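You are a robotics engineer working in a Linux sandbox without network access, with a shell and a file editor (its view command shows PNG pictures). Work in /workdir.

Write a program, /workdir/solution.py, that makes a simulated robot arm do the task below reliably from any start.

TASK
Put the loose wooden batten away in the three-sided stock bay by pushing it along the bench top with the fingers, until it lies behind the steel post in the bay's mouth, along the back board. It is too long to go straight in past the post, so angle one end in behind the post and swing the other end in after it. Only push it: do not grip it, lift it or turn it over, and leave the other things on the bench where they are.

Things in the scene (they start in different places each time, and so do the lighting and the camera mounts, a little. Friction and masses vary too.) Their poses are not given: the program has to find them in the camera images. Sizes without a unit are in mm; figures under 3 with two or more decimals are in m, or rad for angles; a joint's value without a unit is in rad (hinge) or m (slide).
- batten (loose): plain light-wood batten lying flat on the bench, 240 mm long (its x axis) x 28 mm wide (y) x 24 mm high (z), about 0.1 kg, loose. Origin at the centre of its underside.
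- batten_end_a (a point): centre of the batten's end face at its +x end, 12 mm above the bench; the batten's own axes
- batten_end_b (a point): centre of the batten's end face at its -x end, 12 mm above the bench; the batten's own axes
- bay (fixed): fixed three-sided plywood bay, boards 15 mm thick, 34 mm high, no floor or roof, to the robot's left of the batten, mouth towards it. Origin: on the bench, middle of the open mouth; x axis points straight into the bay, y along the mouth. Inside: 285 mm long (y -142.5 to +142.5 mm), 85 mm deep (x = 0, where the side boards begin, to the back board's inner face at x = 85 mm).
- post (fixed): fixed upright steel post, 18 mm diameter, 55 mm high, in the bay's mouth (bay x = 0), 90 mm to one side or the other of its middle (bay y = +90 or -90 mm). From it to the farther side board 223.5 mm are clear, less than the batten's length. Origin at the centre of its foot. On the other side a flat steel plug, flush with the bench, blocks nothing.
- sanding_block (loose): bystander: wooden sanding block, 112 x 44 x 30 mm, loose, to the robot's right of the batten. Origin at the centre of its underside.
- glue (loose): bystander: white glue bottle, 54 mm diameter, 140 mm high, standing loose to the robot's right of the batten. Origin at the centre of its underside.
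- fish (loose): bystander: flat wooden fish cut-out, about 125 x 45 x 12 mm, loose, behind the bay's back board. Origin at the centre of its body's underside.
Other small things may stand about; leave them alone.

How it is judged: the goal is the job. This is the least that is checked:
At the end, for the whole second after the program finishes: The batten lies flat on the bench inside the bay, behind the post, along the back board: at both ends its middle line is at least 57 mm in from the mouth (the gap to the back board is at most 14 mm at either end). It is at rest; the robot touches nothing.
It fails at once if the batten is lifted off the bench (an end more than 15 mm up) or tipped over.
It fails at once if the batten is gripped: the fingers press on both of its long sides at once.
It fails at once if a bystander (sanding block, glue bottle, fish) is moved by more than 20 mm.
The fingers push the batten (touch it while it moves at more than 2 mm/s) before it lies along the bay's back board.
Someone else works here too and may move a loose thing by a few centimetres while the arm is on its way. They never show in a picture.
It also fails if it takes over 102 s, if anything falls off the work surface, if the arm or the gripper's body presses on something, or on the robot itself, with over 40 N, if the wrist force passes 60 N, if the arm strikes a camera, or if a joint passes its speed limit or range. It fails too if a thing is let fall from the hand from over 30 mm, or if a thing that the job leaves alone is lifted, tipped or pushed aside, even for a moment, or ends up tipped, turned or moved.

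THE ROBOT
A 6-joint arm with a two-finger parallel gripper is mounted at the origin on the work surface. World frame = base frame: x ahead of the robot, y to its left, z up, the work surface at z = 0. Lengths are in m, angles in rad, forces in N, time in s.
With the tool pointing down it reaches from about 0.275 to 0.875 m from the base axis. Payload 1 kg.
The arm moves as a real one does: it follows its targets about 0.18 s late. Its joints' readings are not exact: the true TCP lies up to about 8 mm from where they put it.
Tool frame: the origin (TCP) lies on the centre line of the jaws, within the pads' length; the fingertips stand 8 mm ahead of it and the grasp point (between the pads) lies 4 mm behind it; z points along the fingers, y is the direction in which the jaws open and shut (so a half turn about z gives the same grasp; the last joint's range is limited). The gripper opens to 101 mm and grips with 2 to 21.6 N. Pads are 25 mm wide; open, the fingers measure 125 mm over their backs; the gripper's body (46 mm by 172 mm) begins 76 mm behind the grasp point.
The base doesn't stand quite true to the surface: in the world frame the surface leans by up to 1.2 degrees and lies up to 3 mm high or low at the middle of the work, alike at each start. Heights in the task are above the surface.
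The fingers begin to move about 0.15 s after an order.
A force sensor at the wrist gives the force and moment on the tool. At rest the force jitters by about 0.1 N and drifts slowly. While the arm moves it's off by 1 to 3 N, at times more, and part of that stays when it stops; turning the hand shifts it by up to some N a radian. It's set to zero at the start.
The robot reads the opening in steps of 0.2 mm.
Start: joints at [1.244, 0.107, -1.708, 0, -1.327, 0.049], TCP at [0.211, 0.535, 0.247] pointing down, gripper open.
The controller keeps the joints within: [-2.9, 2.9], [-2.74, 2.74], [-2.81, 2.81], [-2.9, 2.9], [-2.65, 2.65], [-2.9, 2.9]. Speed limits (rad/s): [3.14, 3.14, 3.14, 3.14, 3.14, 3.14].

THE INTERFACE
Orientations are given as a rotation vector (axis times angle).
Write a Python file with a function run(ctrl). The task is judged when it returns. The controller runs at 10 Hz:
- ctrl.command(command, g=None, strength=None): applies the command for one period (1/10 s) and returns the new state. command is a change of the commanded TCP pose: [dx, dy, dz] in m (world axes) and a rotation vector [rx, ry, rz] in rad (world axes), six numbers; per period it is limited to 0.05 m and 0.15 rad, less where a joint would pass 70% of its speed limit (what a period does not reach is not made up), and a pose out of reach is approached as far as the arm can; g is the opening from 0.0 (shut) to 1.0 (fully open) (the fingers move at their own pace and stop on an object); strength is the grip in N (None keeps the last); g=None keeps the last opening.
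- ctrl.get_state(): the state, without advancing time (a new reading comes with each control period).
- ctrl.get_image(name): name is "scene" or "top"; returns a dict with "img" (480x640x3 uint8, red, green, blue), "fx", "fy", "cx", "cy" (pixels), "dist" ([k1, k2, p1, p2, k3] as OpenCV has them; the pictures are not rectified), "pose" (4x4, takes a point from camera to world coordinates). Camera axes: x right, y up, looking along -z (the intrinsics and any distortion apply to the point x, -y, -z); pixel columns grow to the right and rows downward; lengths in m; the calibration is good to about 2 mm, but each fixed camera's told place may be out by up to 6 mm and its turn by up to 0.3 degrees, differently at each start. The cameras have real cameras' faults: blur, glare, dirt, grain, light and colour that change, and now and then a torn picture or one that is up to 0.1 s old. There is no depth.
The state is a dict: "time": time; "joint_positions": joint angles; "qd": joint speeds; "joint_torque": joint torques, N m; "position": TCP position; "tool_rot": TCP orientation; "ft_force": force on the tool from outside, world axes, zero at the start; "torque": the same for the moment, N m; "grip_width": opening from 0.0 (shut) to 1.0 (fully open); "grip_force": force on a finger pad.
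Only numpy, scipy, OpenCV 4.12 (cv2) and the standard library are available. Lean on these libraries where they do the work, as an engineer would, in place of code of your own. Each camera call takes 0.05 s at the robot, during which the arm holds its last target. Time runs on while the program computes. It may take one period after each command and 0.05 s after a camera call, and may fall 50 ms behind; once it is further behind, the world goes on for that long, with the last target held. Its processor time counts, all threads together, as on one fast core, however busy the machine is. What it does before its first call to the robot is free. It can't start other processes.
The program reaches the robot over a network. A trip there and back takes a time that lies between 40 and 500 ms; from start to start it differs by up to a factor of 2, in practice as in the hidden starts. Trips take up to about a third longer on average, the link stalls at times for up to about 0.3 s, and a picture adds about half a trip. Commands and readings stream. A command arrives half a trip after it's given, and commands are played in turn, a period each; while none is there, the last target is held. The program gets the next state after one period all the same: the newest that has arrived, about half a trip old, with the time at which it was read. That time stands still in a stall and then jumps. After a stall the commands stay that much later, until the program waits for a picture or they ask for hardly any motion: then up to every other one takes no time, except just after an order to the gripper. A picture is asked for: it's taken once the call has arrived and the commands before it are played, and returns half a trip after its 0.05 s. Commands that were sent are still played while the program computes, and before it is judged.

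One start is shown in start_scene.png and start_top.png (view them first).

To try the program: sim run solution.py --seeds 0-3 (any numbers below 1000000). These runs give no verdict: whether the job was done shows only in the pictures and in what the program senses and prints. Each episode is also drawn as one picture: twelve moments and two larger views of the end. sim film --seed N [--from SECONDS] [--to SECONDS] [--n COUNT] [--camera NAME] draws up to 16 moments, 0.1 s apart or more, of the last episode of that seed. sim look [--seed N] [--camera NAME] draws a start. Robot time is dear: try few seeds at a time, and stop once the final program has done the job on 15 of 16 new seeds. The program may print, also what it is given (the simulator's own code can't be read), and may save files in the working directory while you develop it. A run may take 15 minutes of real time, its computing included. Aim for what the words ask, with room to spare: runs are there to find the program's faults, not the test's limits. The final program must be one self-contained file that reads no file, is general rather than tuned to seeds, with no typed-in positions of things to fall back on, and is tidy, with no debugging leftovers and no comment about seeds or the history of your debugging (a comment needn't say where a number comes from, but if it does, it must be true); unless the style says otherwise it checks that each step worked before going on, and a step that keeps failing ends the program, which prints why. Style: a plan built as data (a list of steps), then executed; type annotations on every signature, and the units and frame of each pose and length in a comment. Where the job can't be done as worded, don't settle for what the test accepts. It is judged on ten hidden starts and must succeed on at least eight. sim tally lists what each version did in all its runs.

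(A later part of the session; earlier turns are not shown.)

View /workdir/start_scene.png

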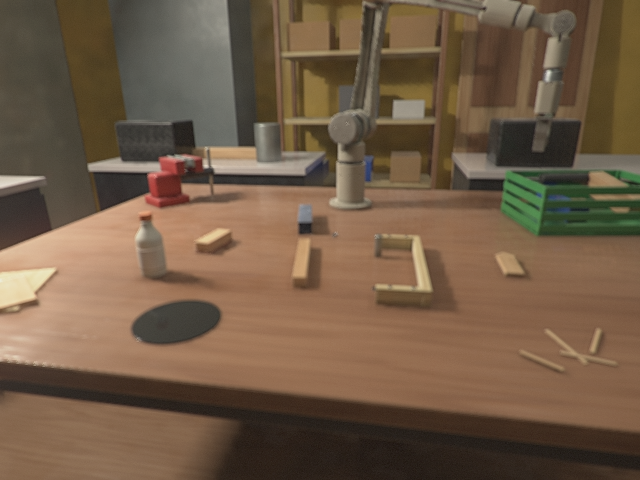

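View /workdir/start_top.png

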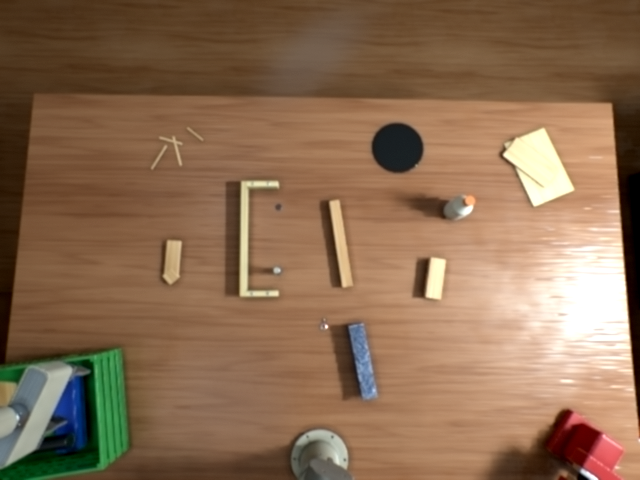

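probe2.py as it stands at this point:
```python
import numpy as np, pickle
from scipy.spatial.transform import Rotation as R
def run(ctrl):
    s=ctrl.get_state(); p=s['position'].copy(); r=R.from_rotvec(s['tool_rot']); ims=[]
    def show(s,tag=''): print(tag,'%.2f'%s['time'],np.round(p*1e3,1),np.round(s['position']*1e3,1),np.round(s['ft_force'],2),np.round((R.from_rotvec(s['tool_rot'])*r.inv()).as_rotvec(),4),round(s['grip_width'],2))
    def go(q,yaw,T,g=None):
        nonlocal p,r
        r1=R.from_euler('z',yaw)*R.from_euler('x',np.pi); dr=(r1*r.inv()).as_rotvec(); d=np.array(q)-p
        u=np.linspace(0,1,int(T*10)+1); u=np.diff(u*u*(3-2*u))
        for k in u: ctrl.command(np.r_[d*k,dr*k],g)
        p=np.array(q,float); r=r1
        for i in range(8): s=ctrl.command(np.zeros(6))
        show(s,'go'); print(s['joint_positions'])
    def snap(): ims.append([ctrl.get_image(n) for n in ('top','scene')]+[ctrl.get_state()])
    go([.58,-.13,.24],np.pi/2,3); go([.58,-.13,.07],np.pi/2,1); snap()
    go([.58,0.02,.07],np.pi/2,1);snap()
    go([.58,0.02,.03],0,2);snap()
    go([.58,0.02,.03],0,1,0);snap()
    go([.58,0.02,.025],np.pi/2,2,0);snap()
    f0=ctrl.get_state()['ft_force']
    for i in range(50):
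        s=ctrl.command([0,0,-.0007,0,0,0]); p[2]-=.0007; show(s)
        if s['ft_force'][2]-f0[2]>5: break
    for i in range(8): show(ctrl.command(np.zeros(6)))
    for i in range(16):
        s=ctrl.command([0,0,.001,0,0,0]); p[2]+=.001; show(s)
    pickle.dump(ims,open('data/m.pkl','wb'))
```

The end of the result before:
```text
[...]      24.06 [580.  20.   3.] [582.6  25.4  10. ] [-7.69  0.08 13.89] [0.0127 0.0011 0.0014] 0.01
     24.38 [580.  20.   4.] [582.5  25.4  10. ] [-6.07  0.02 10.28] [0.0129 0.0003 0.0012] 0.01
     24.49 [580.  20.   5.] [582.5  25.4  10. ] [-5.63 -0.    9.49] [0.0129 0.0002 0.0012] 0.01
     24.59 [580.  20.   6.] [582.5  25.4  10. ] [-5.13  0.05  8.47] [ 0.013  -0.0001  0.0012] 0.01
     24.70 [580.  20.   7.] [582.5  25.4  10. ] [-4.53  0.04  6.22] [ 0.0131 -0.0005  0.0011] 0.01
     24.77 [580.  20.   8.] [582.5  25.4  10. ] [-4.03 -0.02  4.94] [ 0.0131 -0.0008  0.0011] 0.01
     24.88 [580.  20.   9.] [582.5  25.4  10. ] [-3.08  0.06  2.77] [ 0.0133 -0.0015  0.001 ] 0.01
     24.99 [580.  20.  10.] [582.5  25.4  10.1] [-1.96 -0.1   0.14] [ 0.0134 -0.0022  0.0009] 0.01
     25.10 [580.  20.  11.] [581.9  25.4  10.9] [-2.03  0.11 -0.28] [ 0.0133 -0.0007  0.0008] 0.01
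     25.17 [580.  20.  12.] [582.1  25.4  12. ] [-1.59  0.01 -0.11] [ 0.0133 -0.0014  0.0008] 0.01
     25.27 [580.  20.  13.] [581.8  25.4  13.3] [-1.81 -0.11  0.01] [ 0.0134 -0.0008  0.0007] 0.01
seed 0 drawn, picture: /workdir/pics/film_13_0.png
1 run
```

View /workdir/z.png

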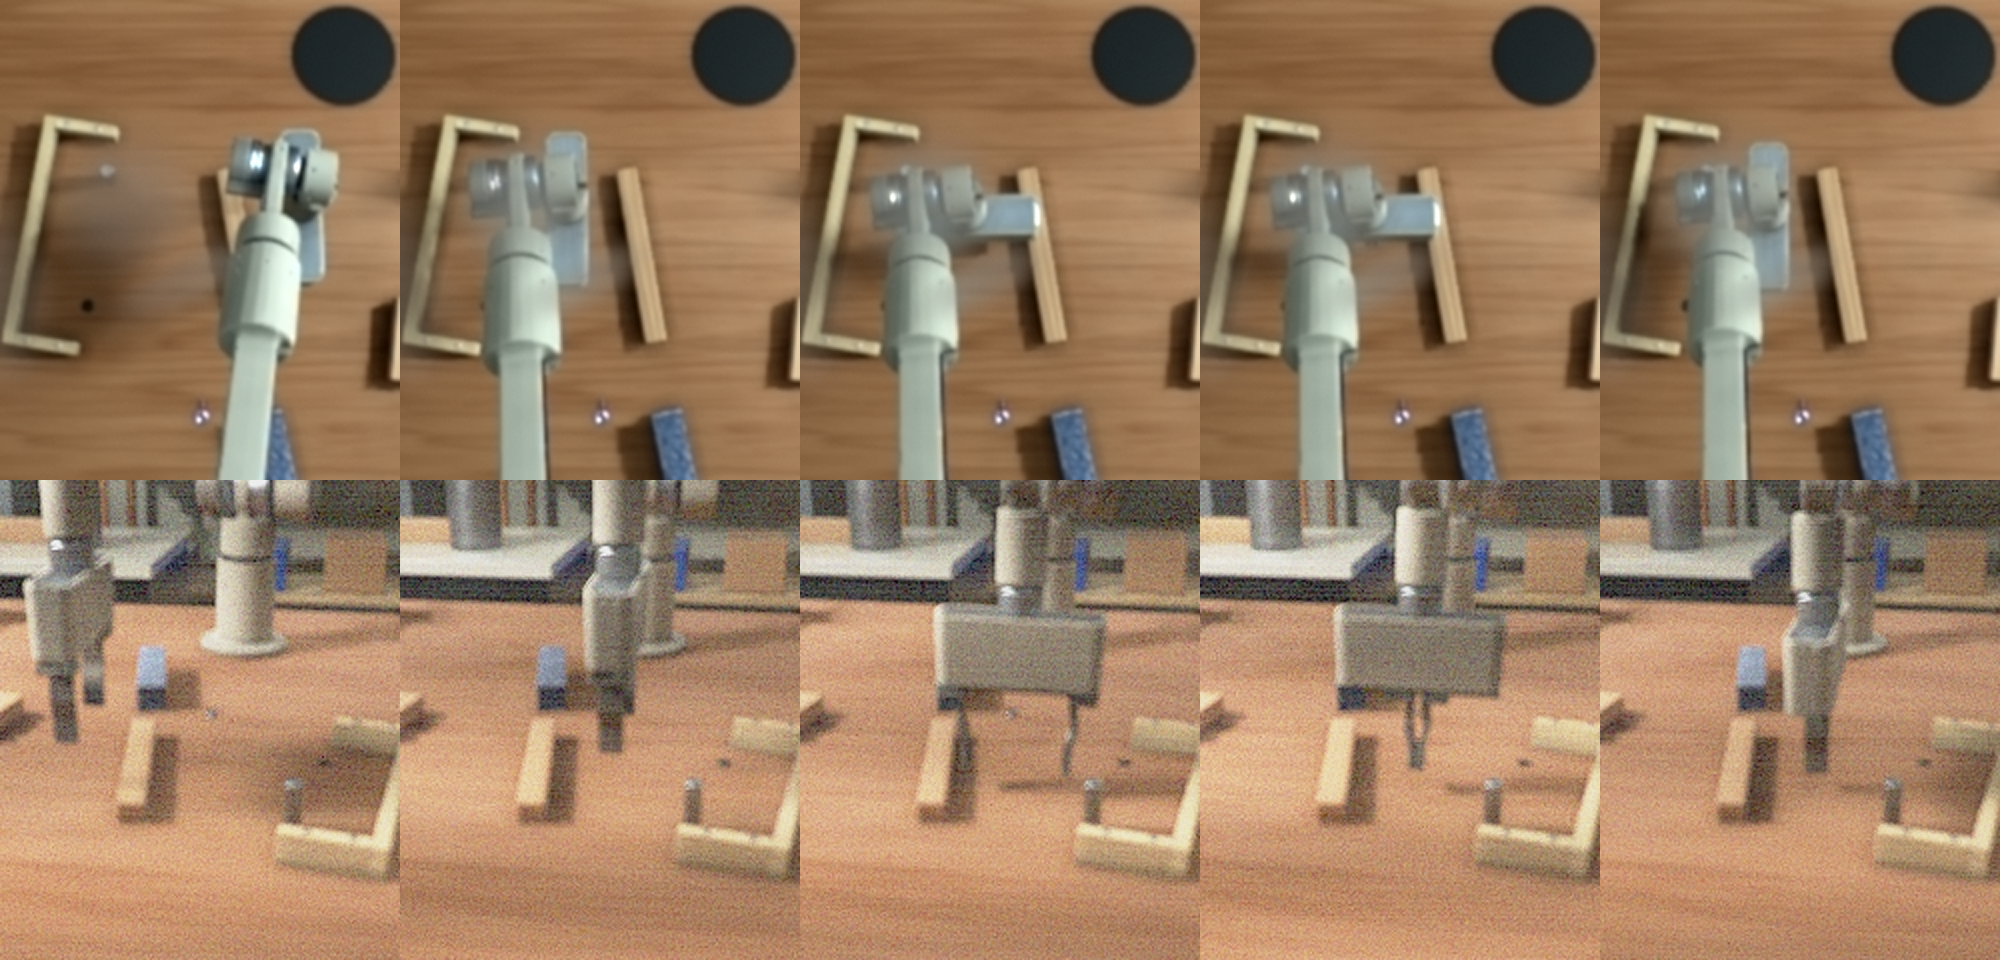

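```bash
cd /workdir; cat > head.py <<'E'
"""Push the batten into the stock bay: one end behind the post, then the other end after it.

Units are m, rad, N and s throughout. A planar pose is an array (x, y, yaw).
Frames:
  world   the robot's base frame, as the top camera sees it
  arm     the same frame as the joint readings see it (world plus an offset found by touch)
  bay     origin in the middle of the mouth, x into the bay, y along the mouth
  batten  origin at its centre, x across it (towards the back board), y along it
  hand    origin between the fingertips, x across the pads' width, y the way the jaws open
Heights are above the bench.
"""
from typing import Any, Callable, NamedTuple, Optional

import cv2
import numpy as np
from scipy import ndimage, optimize
from scipy.spatial.transform import Rotation

Array = np.ndarray
Picture = dict[str, Any]
State = dict[str, Any]

# Sizes of the things, m.
BATTEN_LENGTH, BATTEN_WIDTH, BATTEN_HEIGHT = 0.240, 0.028, 0.024
BAY_DEPTH, BAY_HALF, BOARD, BAY_HEIGHT = 0.085, 0.1425, 0.015, 0.034
POST_Y, POST_RADIUS, POST_HEIGHT = 0.090, 0.009, 0.055

# The part of the bench that is searched: corner (m, world), cell size (m), cells along x and y.
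MAP_CORNER, MAP_CELL, MAP_SHAPE = np.array([0.25, -0.40]), 0.002, (340, 420)


class StepFailed(Exception):
    """A step did not do what it should; the message says why."""


# ---------------------------------------------------------------- planar geometry

def turn(yaw: float) -> Array:
    """Rotation matrix of a yaw (rad)."""
    return np.array([[np.cos(yaw), -np.sin(yaw)], [np.sin(yaw), np.cos(yaw)]])


def place(pose: Array, points: Any) -> Array:
    """Points (m) in the frame of pose -> the frame that pose is given in."""
    return np.asarray(points) @ turn(pose[2]).T + pose[:2]


def unplace(pose: Array, points: Any) -> Array:
    """Inverse of place."""
    return (np.asarray(points) - pose[:2]) @ turn(pose[2])


def compose(frame: Array, pose: Any) -> Array:
    """A pose (m, rad) given in frame -> the frame that frame is given in."""
    return np.r_[place(frame, pose[:2]), frame[2] + pose[2]]


def relative(frame: Array, pose: Array) -> Array:
    """Inverse of compose."""
    return np.r_[unplace(frame, pose[:2]), pose[2] - frame[2]]


def rectangle(size_x: float, size_y: float) -> Array:
    """Corners (m) of a rectangle about the origin, anticlockwise."""
    return np.array([[1, -1], [1, 1], [-1, 1], [-1, -1]]) * [size_x / 2, size_y / 2]


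def outline(corners: Array, spacing: float) -> tuple[Array, Array]:
    """Points about spacing (m) apart on an anticlockwise polygon, and their inward normals."""
    points, normals = [], []
    for start, edge in zip(corners, np.roll(corners, -1, axis=0) - corners):
        length = np.linalg.norm(edge)
        count = max(1, round(length / spacing))
        points.append(start + np.outer((np.arange(count) + 0.5) / count, edge))
        normals.append(np.tile([-edge[1] / length, edge[0] / length], (count, 1)))
    return np.vstack(points), np.vstack(normals)


BATTEN_CORNERS = rectangle(BATTEN_WIDTH, BATTEN_LENGTH)  # m, batten frame
BAY_CORNERS = np.array([  # m, bay frame
    [0, -BAY_HALF - BOARD], [BAY_DEPTH + BOARD, -BAY_HALF - BOARD],
    [BAY_DEPTH + BOARD, BAY_HALF + BOARD], [0, BAY_HALF + BOARD],
    [0, BAY_HALF], [BAY_DEPTH, BAY_HALF], [BAY_DEPTH, -BAY_HALF], [0, -BAY_HALF]])


# ---------------------------------------------------------------- vision

def project(picture: Picture, points: Array, height: Any) -> Array:
    """Pixels (column, row) of points (m, world x and y) at a height (m)."""
    points = np.asarray(points)
    world = np.concatenate([points, np.broadcast_to(height, points.shape[:-1])[..., None]], -1)
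    seen = (world - picture["pose"][:3, 3]) @ picture["pose"][:3, :3] * [1, -1, -1]
    x, y = seen[..., 0] / seen[..., 2], seen[..., 1] / seen[..., 2]
    k1, k2, p1, p2, k3 = picture["dist"]
    r2 = x * x + y * y
    radial = 1 + r2 * (k1 + r2 * (k2 + r2 * k3))
    u = x * radial + 2 * p1 * x * y + p2 * (r2 + 2 * x * x)
    v = y * radial + 2 * p2 * x * y + p1 * (r2 + 2 * y * y)
    return np.stack([picture["fx"] * u + picture["cx"], picture["fy"] * v + picture["cy"]], -1)


MAP_POINTS = np.moveaxis(np.indices(MAP_SHAPE), 0, -1) * MAP_CELL + MAP_CORNER  # m, world


def plan_view(picture: Picture, height: float) -> Array:
    """The picture's log colours on the map's cells, true to scale at a height (m)."""
    pixels = project(picture, MAP_POINTS, height).astype(np.float32)
    colours = np.log(picture["img"].astype(np.float32) + 15)
    return cv2.remap(colours, pixels, None, cv2.INTER_LINEAR, borderMode=cv2.BORDER_REPLICATE)


def sample(layer: Array, points: Array) -> Array:
    """Values of a map layer at points (m, world)."""
    cells = np.moveaxis((points - MAP_CORNER) / MAP_CELL, -1, 0)
    return ndimage.map_coordinates(layer, cells, order=1, mode="nearest")


def bench_level(layer: Array) -> Array:
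    """What a map layer would be on the bare bench: its median over about 0.1 m."""
    coarse = cv2.resize(layer, None, fx=0.25, fy=0.25, interpolation=cv2.INTER_AREA)
    return cv2.resize(ndimage.median_filter(coarse, 13), layer.shape[::-1])


def find_shape(picture: Picture, corners: Array, height: float, yaws: Array,
               allowed: Array) -> tuple[Array, float]:
    """Find the top face of a thing that is lighter than the bench.

    corners (m, own frame) is its outline at a height (m); yaws (rad, world) are tried with its
    origin on the allowed map cells. Returns its pose (m, rad, world) and the share of the
    outline that shows as an edge.
    """
    view = plan_view(picture, height)
    light = cv2.GaussianBlur(view @ np.float32([0, 0.7, 0.3]), (0, 0), 1.0)
    slopes = np.gradient(light)
    softened = [slope / (np.hypot(*slopes) + 0.03) for slope in slopes]
    lighter = np.tanh((light - bench_level(light)) / 0.15)
    points, normals = outline(corners, MAP_CELL)
    inset = points + 0.007 * normals
    half = int(np.linalg.norm(corners, axis=1).max() / MAP_CELL) + 2

    def sweep(layer: Array, offsets: Array, weights: Any) -> Array:
        kernel = np.zeros((2 * half + 1, 2 * half + 1), np.float32)
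        np.add.at(kernel, tuple(np.rint(offsets / MAP_CELL).astype(int).T + half), weights)
        return cv2.filter2D(layer, -1, kernel, borderType=cv2.BORDER_CONSTANT)

    best, guess = -np.inf, np.zeros(3)
    for yaw in yaws:
        spin = turn(yaw).T
        score = sweep(lighter, inset @ spin, 0.7)
        for layer, weights in zip(softened, (normals @ spin).T):
            score += sweep(layer, points @ spin, weights)
        _, peak, _, (column, row) = cv2.minMaxLoc(score, allowed.astype(np.uint8))
        if peak > best:
            best, guess = peak, np.r_[MAP_POINTS[row, column], yaw]

    def contrast(pose: Array) -> Array:
        inward = normals @ turn(pose[2]).T
        return sum(sample(slope, place(pose, points)) * n for slope, n in zip(slopes, inward.T))

    # An edge that faces the camera blends with the side face below it, so it counts for less.
    facing = np.sum((unplace(guess, picture["pose"][:2, 3]) - points) * normals, axis=1) < 0
    trust = np.where(facing, 0.4, 1.0)
    fit = optimize.minimize(
        lambda pose: -np.mean(trust * np.tanh(contrast(pose) / 0.2)), guess, method="Nelder-Mead",
        options={"initial_simplex": guess + np.vstack([np.zeros(3), np.diag([0.002, 0.002, 0.02])]),
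                 "xatol": 1e-4})
    return fit.x, float(np.mean(contrast(fit.x) > 0.012))


def find_bay(top: Picture) -> Array:
    """Pose of the bay (m, rad, world); its mouth faces the robot's right."""
    yaws = np.radians(np.arange(54, 127, 3))
    pose, seen = find_shape(top, BAY_CORNERS, BAY_HEIGHT, yaws, np.ones(MAP_SHAPE, bool))
    print("bayseen", seen)  # DEBUG
    if seen < 0.5:
        raise StepFailed("the bay is not to be seen")
    return pose


def find_batten(top: Picture, bay: Array, expected: Optional[Array]) -> Array:
    """Pose of the batten in or before the bay, near expected if given (all m, rad, world)."""
    cells = unplace(bay, MAP_POINTS)
    allowed = (cells[..., 0] < BAY_DEPTH - 0.010) & (np.abs(cells[..., 1]) < 0.2)
    if expected is not None:
        allowed &= np.linalg.norm(MAP_POINTS - expected[:2], axis=-1) < 0.12
    yaws = bay[2] + np.radians(np.arange(-60, 61, 3))
    pose, seen = find_shape(top, BATTEN_CORNERS, BATTEN_HEIGHT, yaws, allowed)
    print("battenseen", seen)  # DEBUG
    if seen < 0.4:
        raise StepFailed("the batten is not to be seen")
    return pose


def steel_evidence(picture: Picture, foot: Array, heights: Array, slack: int) -> float:
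    """How much greyer than its surroundings an upright line looks.

    The line stands at foot (m, world), spans heights (m) and may be slack pixels out.
    """
    colours = np.log(cv2.GaussianBlur(picture["img"].astype(np.float32), (0, 0), 1.5) + 15)
    grey = colours[..., 2] - colours[..., 0]
    columns, rows = project(picture, np.tile(foot, (len(heights), 1)), heights).T
    shifts = np.arange(-slack - 9, slack + 10)[:, None]
    lines = ndimage.map_coordinates(grey, [rows + 0 * shifts, columns + shifts], order=1)
    ridge = lines[9:-9] - np.maximum(lines[:-18], lines[18:])
    return float(np.median(ridge, axis=1).max())

E
cat > t1.py <<'E'
from head import *
import pickle,glob,time
ims=[];sc=[]
for f in sorted(glob.glob('data/p*')):
    d=pickle.load(open(f,'rb')); t=d['top'][0]
    t0=time.process_time(); bay=find_bay(t); b=find_batten(t,bay,None); dt=time.process_time()-t0
    k=[1e3,1e3,57.3]
    ev=[[round(steel_evidence(s,place(bay,[0,sd*POST_Y]),np.linspace(.008,.052,12),6),3) for sd in (1,-1)] for s in d['scene'][:2]]
    print(f,np.round(bay*k),np.round(b*k),np.round(relative(bay,b)*k),ev,round(dt,2))
    v=(np.exp(plan_view(t,.028))-15).clip(0,255).astype(np.uint8)[:,:,::-1].copy()
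    for p,c in((bay,BAY_CORNERS),(b,BATTEN_CORNERS)):
        cv2.polylines(v,[np.rint((place(p,c)-MAP_CORNER)/MAP_CELL*16)[:,::-1].astype(np.int32)],True,(255,0,0),1,cv2.LINE_AA,4)
    ims.append(v[::-1,::-1])
    s=d['scene'][0]; c=project(s,bay[:2],0.02).astype(int); sc.append(cv2.resize(s['img'][c[1]-50:c[1]+50,c[0]-105:c[0]+105,::-1],None,fx=2,fy=2))
ims=[np.vstack(x) for x in zip(ims,sc)]
cv2.imwrite('m.png',np.vstack([np.hstack(ims[i:i+4]) for i in (0,4,8)]))
E
python3 t1.py | paste - - -
```

View /workdir/m.png

```text
bayseen 0.9798792756539235	battenseen 1.0	data/p0_386559.pkl [572. 177.  99.] [576. -94.  82.] [-268.   38.  -17.] [[-0.007, 0.0], [-0.001, 0.001]] 1.1
bayseen 0.993963782696177	battenseen 1.0	data/p1_404270.pkl [586. 135.  81.] [564. -61.  99.] [-197.  -11.   18.] [[-0.024, 0.122], [0.002, 0.139]] 1.1
bayseen 0.9979879275653923	battenseen 1.0	data/p_383512.pkl [579. 163.  85.] [ 570. -112.   90.] [-275.  -15.    5.] [[0.008, 0.16], [0.008, 0.158]] 1.1
bayseen 1.0	battenseen 1.0	data/p_387583.pkl [590. 144.  82.] [573. -96. 109.] [-240.  -19.   28.] [[-0.001, 0.168], [-0.0, 0.167]] 1.09
bayseen 0.7062374245472837	battenseen 0.8544776119402985	data/p_393418.pkl [554. 146.  81.] [574. -77.  76.] [-217.  -55.   -5.] [[0.004, 0.148], [0.004, 0.149]] 1.07
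bayseen 1.0	battenseen 1.0	data/p_396598.pkl [588. 161.  86.] [568. -95. 106.] [-256.    1.   20.] [[0.026, 0.015], [0.046, 0.003]] 1.1
bayseen 0.6639839034205232	battenseen 1.0	data/p_396879.pkl [599. 139.  95.] [ 568. -127.  109.] [-262.   55.   14.] [[0.058, 0.088], [0.062, 0.08]] 1.11
bayseen 0.9959758551307847	battenseen 1.0	data/p_397935.pkl [573. 136.  82.] [572. -96.  87.] [-230.  -31.    5.] [[0.087, 0.001], [0.088, 0.001]] 1.1
bayseen 0.9959758551307847	battenseen 1.0	data/p_410956.pkl [559. 128.  92.] [ 581. -100.   99.] [-229.  -16.    8.] [[0.124, 0.009], [0.126, 0.011]] 1.12
bayseen 0.9959758551307847	battenseen 1.0	data/p_418550.pkl [570. 167.  96.] [ 570. -119.  102.] [-284.   28.    7.] [[0.053, 0.204], [0.055, 0.203]] 1.12
bayseen 0.9979879275653923	battenseen 1.0	data/p_423265.pkl [594. 130.  83.] [573. -85. 103.] [-215.   -6.   20.] [[-0.003, 0.156], [-0.002, 0.159]] 1.11
bayseen 0.993963782696177	battenseen 1.0	data/p_423742.pkl [574. 135.  88.] [ 592. -131.  103.] [-266.  -29.   15.] [[0.146, 0.006], [0.145, 0.004]] 1.12
```

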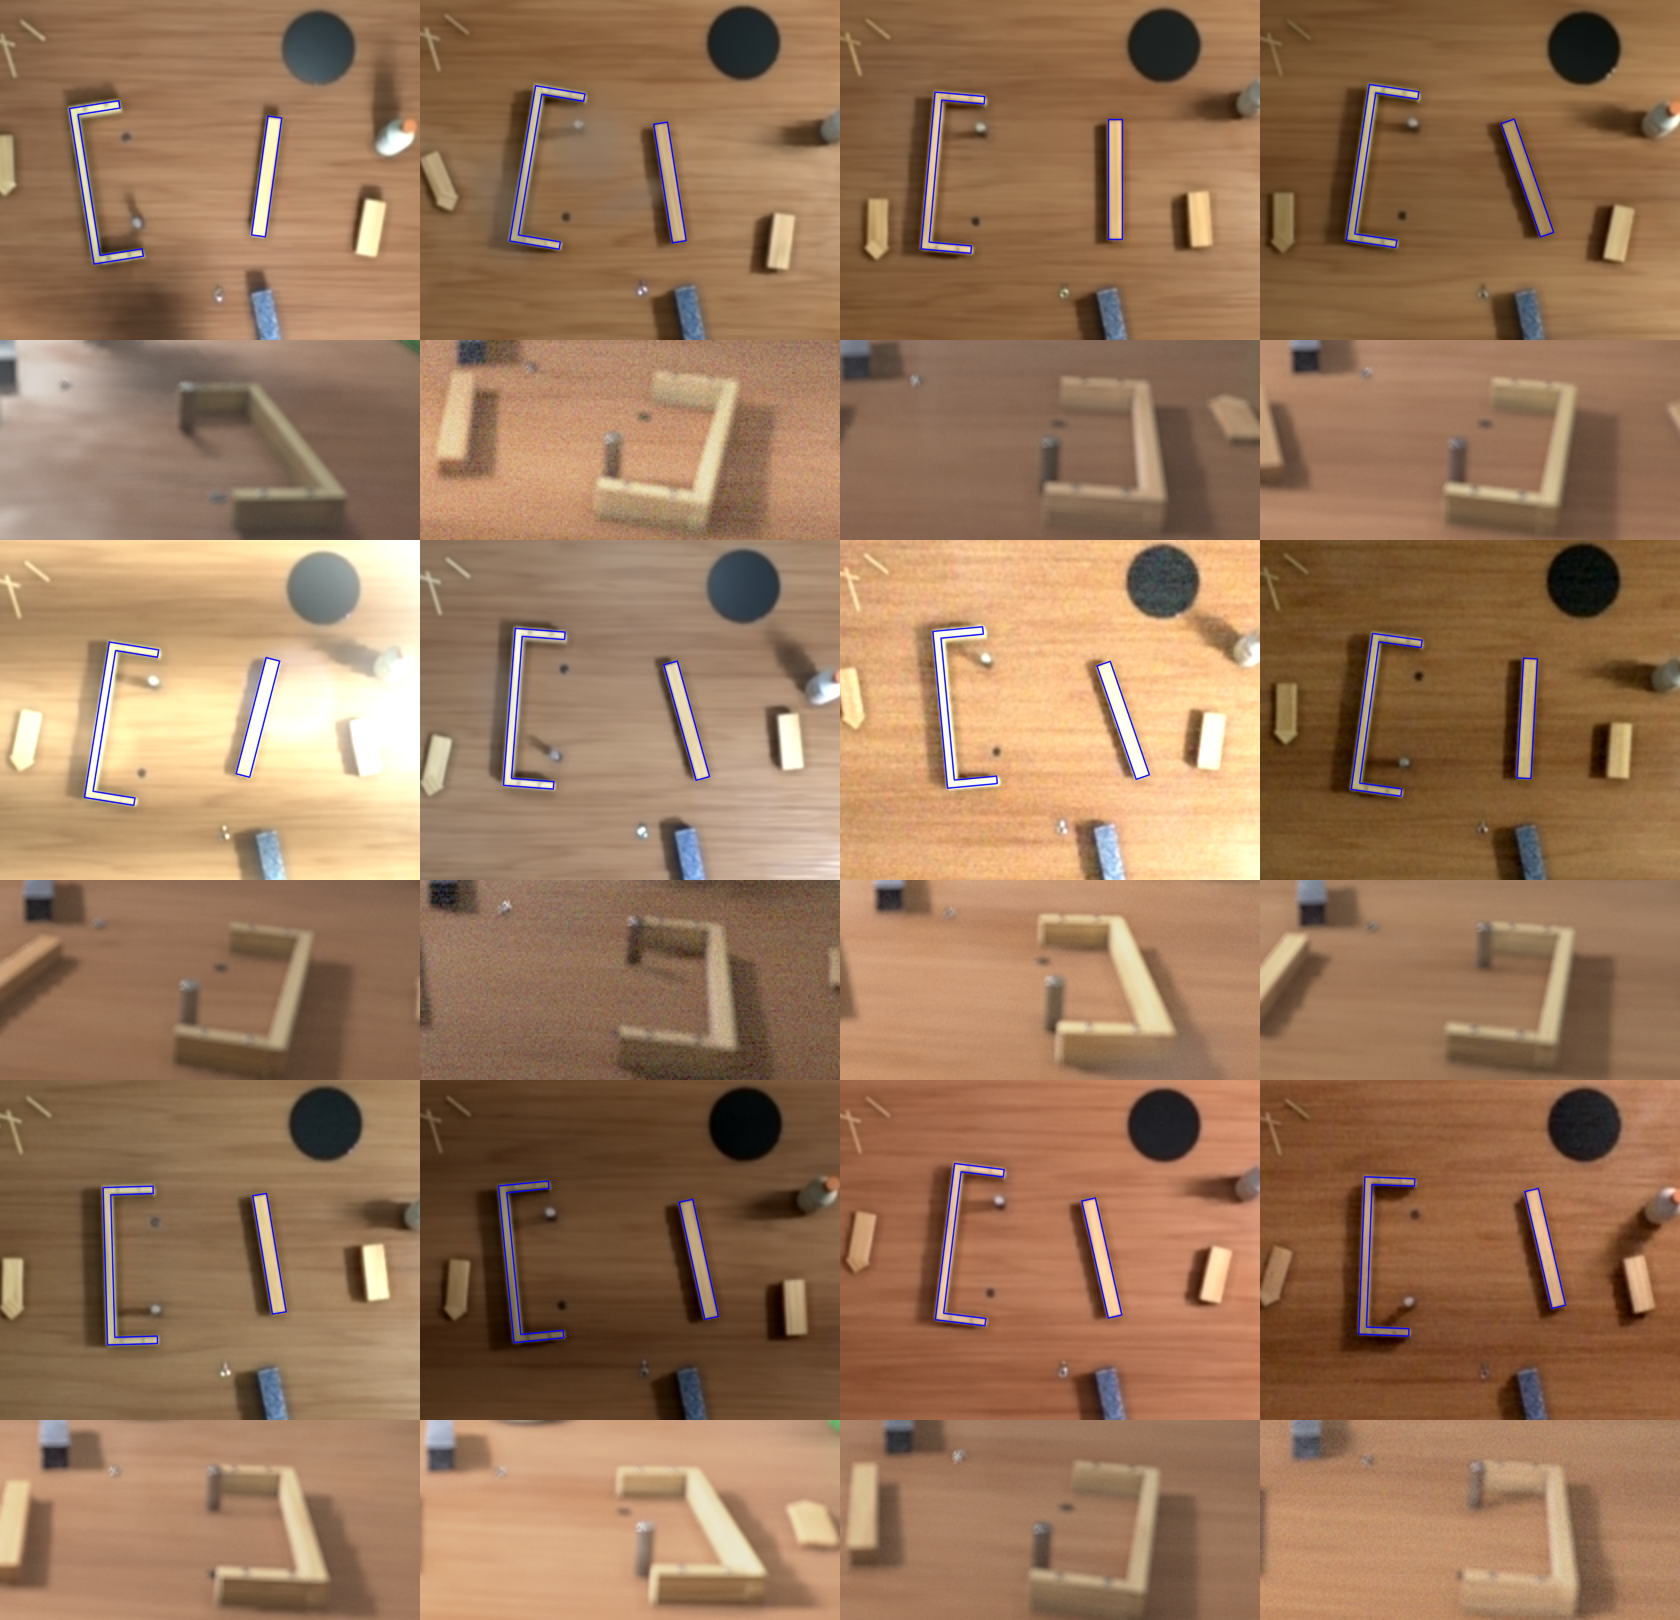

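```bash
cd /workdir; python3 - <<'E'
s=open('head.py').read()
s=s[:s.index('def steel_evidence')]+'''def post_evidence(top: Picture, scene: Picture, foot: Array) -> float:
    """How much it looks as if the post, not the plug, is at foot (m, world).

    From above the post's cap is bright where the plug is dark; from the side its shaft is a
    dark upright stripe.
    """
    blue = plan_view(top, POST_HEIGHT)[..., 2]
    spot = cv2.GaussianBlur(blue, (0, 0), 1.5) - cv2.GaussianBlur(blue, (0, 0), 5.0)
    cap = sample(spot, foot + np.vstack([np.zeros(2), rectangle(0.004, 0.004)])).max()

    red = np.log(cv2.GaussianBlur(scene["img"][..., 0].astype(np.float32), (0, 0), 1.5) + 15)
    columns, rows = project(scene, np.tile(foot, (12, 1)), np.linspace(0.005, 0.050, 12)).T
    shifts = np.arange(-14, 15)[:, None]  # pixels
    lines = ndimage.map_coordinates(red, np.broadcast_arrays(rows, columns + shifts), order=1)
    shaft = np.median(np.minimum(lines[:-16], lines[16:]) - lines[8:-8], axis=1).max()
    print("cap %.2f shaft %.2f" % (cap, shaft))  # DEBUG
    return float(cap + shaft)


def find_post_side(top: Picture, scene: Picture, bay: Array) -> int:
    """Sign of the post's y in the bay frame; bay is its pose (m, rad, world)."""
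    plus, minus = (post_evidence(top, scene, place(bay, [0, y])) for y in (POST_Y, -POST_Y))
    if abs(plus - minus) < 0.08:
        raise StepFailed("cannot tell the post from the plug")
    return 1 if plus > minus else -1


def has_shifted(before: Picture, after: Picture, batten: Array) -> bool:
    """Whether the batten (m, rad, world) left its place between two pictures of one camera."""
    def detail(picture: Picture) -> Array:
        green = np.log(picture["img"][..., 1].astype(np.float32) + 15)
        return np.tanh((cv2.GaussianBlur(green, (0, 0), 1.5)
                        - cv2.GaussianBlur(green, (0, 0), 4.0)) / 0.08)

    corners = place(batten, BATTEN_CORNERS)
    pixels = np.vstack([project(before, corners, height) for height in (0.0, BATTEN_HEIGHT)])
    mask = np.zeros(before["img"].shape[:2], np.uint8)
    cv2.fillConvexPoly(mask, cv2.convexHull(pixels.astype(np.int32)), 1)
    mask = cv2.dilate(mask, np.ones((13, 13), np.uint8))
    x, y, width, height = cv2.boundingRect(mask)
    box = np.s_[y:y + height, x:x + width]
    reach = 35  # pixels
    window = np.pad(detail(after), reach, "reflect")[y:y + height + 2 * reach,
                                                     x:x + width + 2 * reach]
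    match = cv2.matchTemplate(window, detail(before)[box], cv2.TM_CCORR_NORMED, mask=mask[box])
    in_place = match[reach - 1:reach + 2, reach - 1:reach + 2].max()
    print("match %.2f best %.2f" % (in_place, match.max()))  # DEBUG
    return bool(in_place < 0.4 or match.max() > in_place + 0.03)


def agreed(measure: Callable[[], Array]) -> Array:
    """Measure a pose (m, rad) until two readings agree, which rules out a torn picture."""
    readings, trouble = [], "no two pictures agree"
    for _ in range(5):
        try:
            pose = measure()
        except StepFailed as error:
            trouble = str(error)
            continue
        for earlier in readings:
            if np.all(np.abs(pose - earlier) < [0.003, 0.003, 0.02]):
                return (pose + earlier) / 2
        readings.append(pose)
    raise StepFailed(trouble)

'''
open('head.py','w').write(s)
E
cat > t2.py <<'E'
from head import *
import pickle,glob
for f in sorted(glob.glob('data/p*')):
    d=pickle.load(open(f,'rb')); t=d['top'][0]
    bay=find_bay(t); print(find_post_side(t,d['scene'][0],bay))
d=pickle.load(open('data/p1_404270.pkl','rb'));t=d['top'][0];bay=find_bay(t); b=find_batten(t,bay,None)
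for t,s,_ in pickle.load(open('data/m.pkl','rb')):
    print(has_shifted(d['scene'][0],s,b)); s['img']=np.roll(s['img'],(4,-1),(0,1));print(has_shifted(d['scene'][0],s,b))
E
python3 t2.py | paste - - - -
```

```text
bayseen 0.9798792756539235	cap 0.39 shaft 0.08	cap 0.05 shaft -0.01	1
bayseen 0.993963782696177	cap 0.02 shaft 0.02	cap 0.25 shaft 0.40	-1
bayseen 0.9979879275653923	cap 0.00 shaft 0.02	cap 0.52 shaft 0.40	-1
bayseen 1.0	cap 0.05 shaft -0.01	cap 0.55 shaft 0.39	-1
bayseen 0.7062374245472837	cap 0.03 shaft 0.01	cap 0.33 shaft 0.37	-1
bayseen 1.0	cap 0.27 shaft 0.23	cap 0.07 shaft 0.00	1
bayseen 0.6639839034205232	cap 0.07 shaft 0.01	cap 0.41 shaft 0.46	-1
bayseen 0.9959758551307847	cap 0.57 shaft 0.27	cap 0.13 shaft -0.00	1
bayseen 0.9959758551307847	cap 0.44 shaft 0.20	cap 0.01 shaft -0.00	1
bayseen 0.9959758551307847	cap -0.03 shaft -0.01	cap 0.66 shaft 0.36	-1
bayseen 0.9979879275653923	cap -0.06 shaft -0.02	cap 0.52 shaft 0.46	-1
bayseen 0.993963782696177	cap 0.67 shaft 0.20	cap 0.12 shaft -0.00	1
bayseen 0.993963782696177	battenseen 1.0	match 0.98 best 0.98	False
match 0.77 best 0.98	True	match 0.98 best 0.98	False
match 0.77 best 0.98	True	match 0.93 best 0.93	False
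match 0.77 best 0.93	True	match 0.98 best 0.98	False
match 0.77 best 0.98	True	match 0.98 best 0.98	False
match 0.78 best 0.98	True
```

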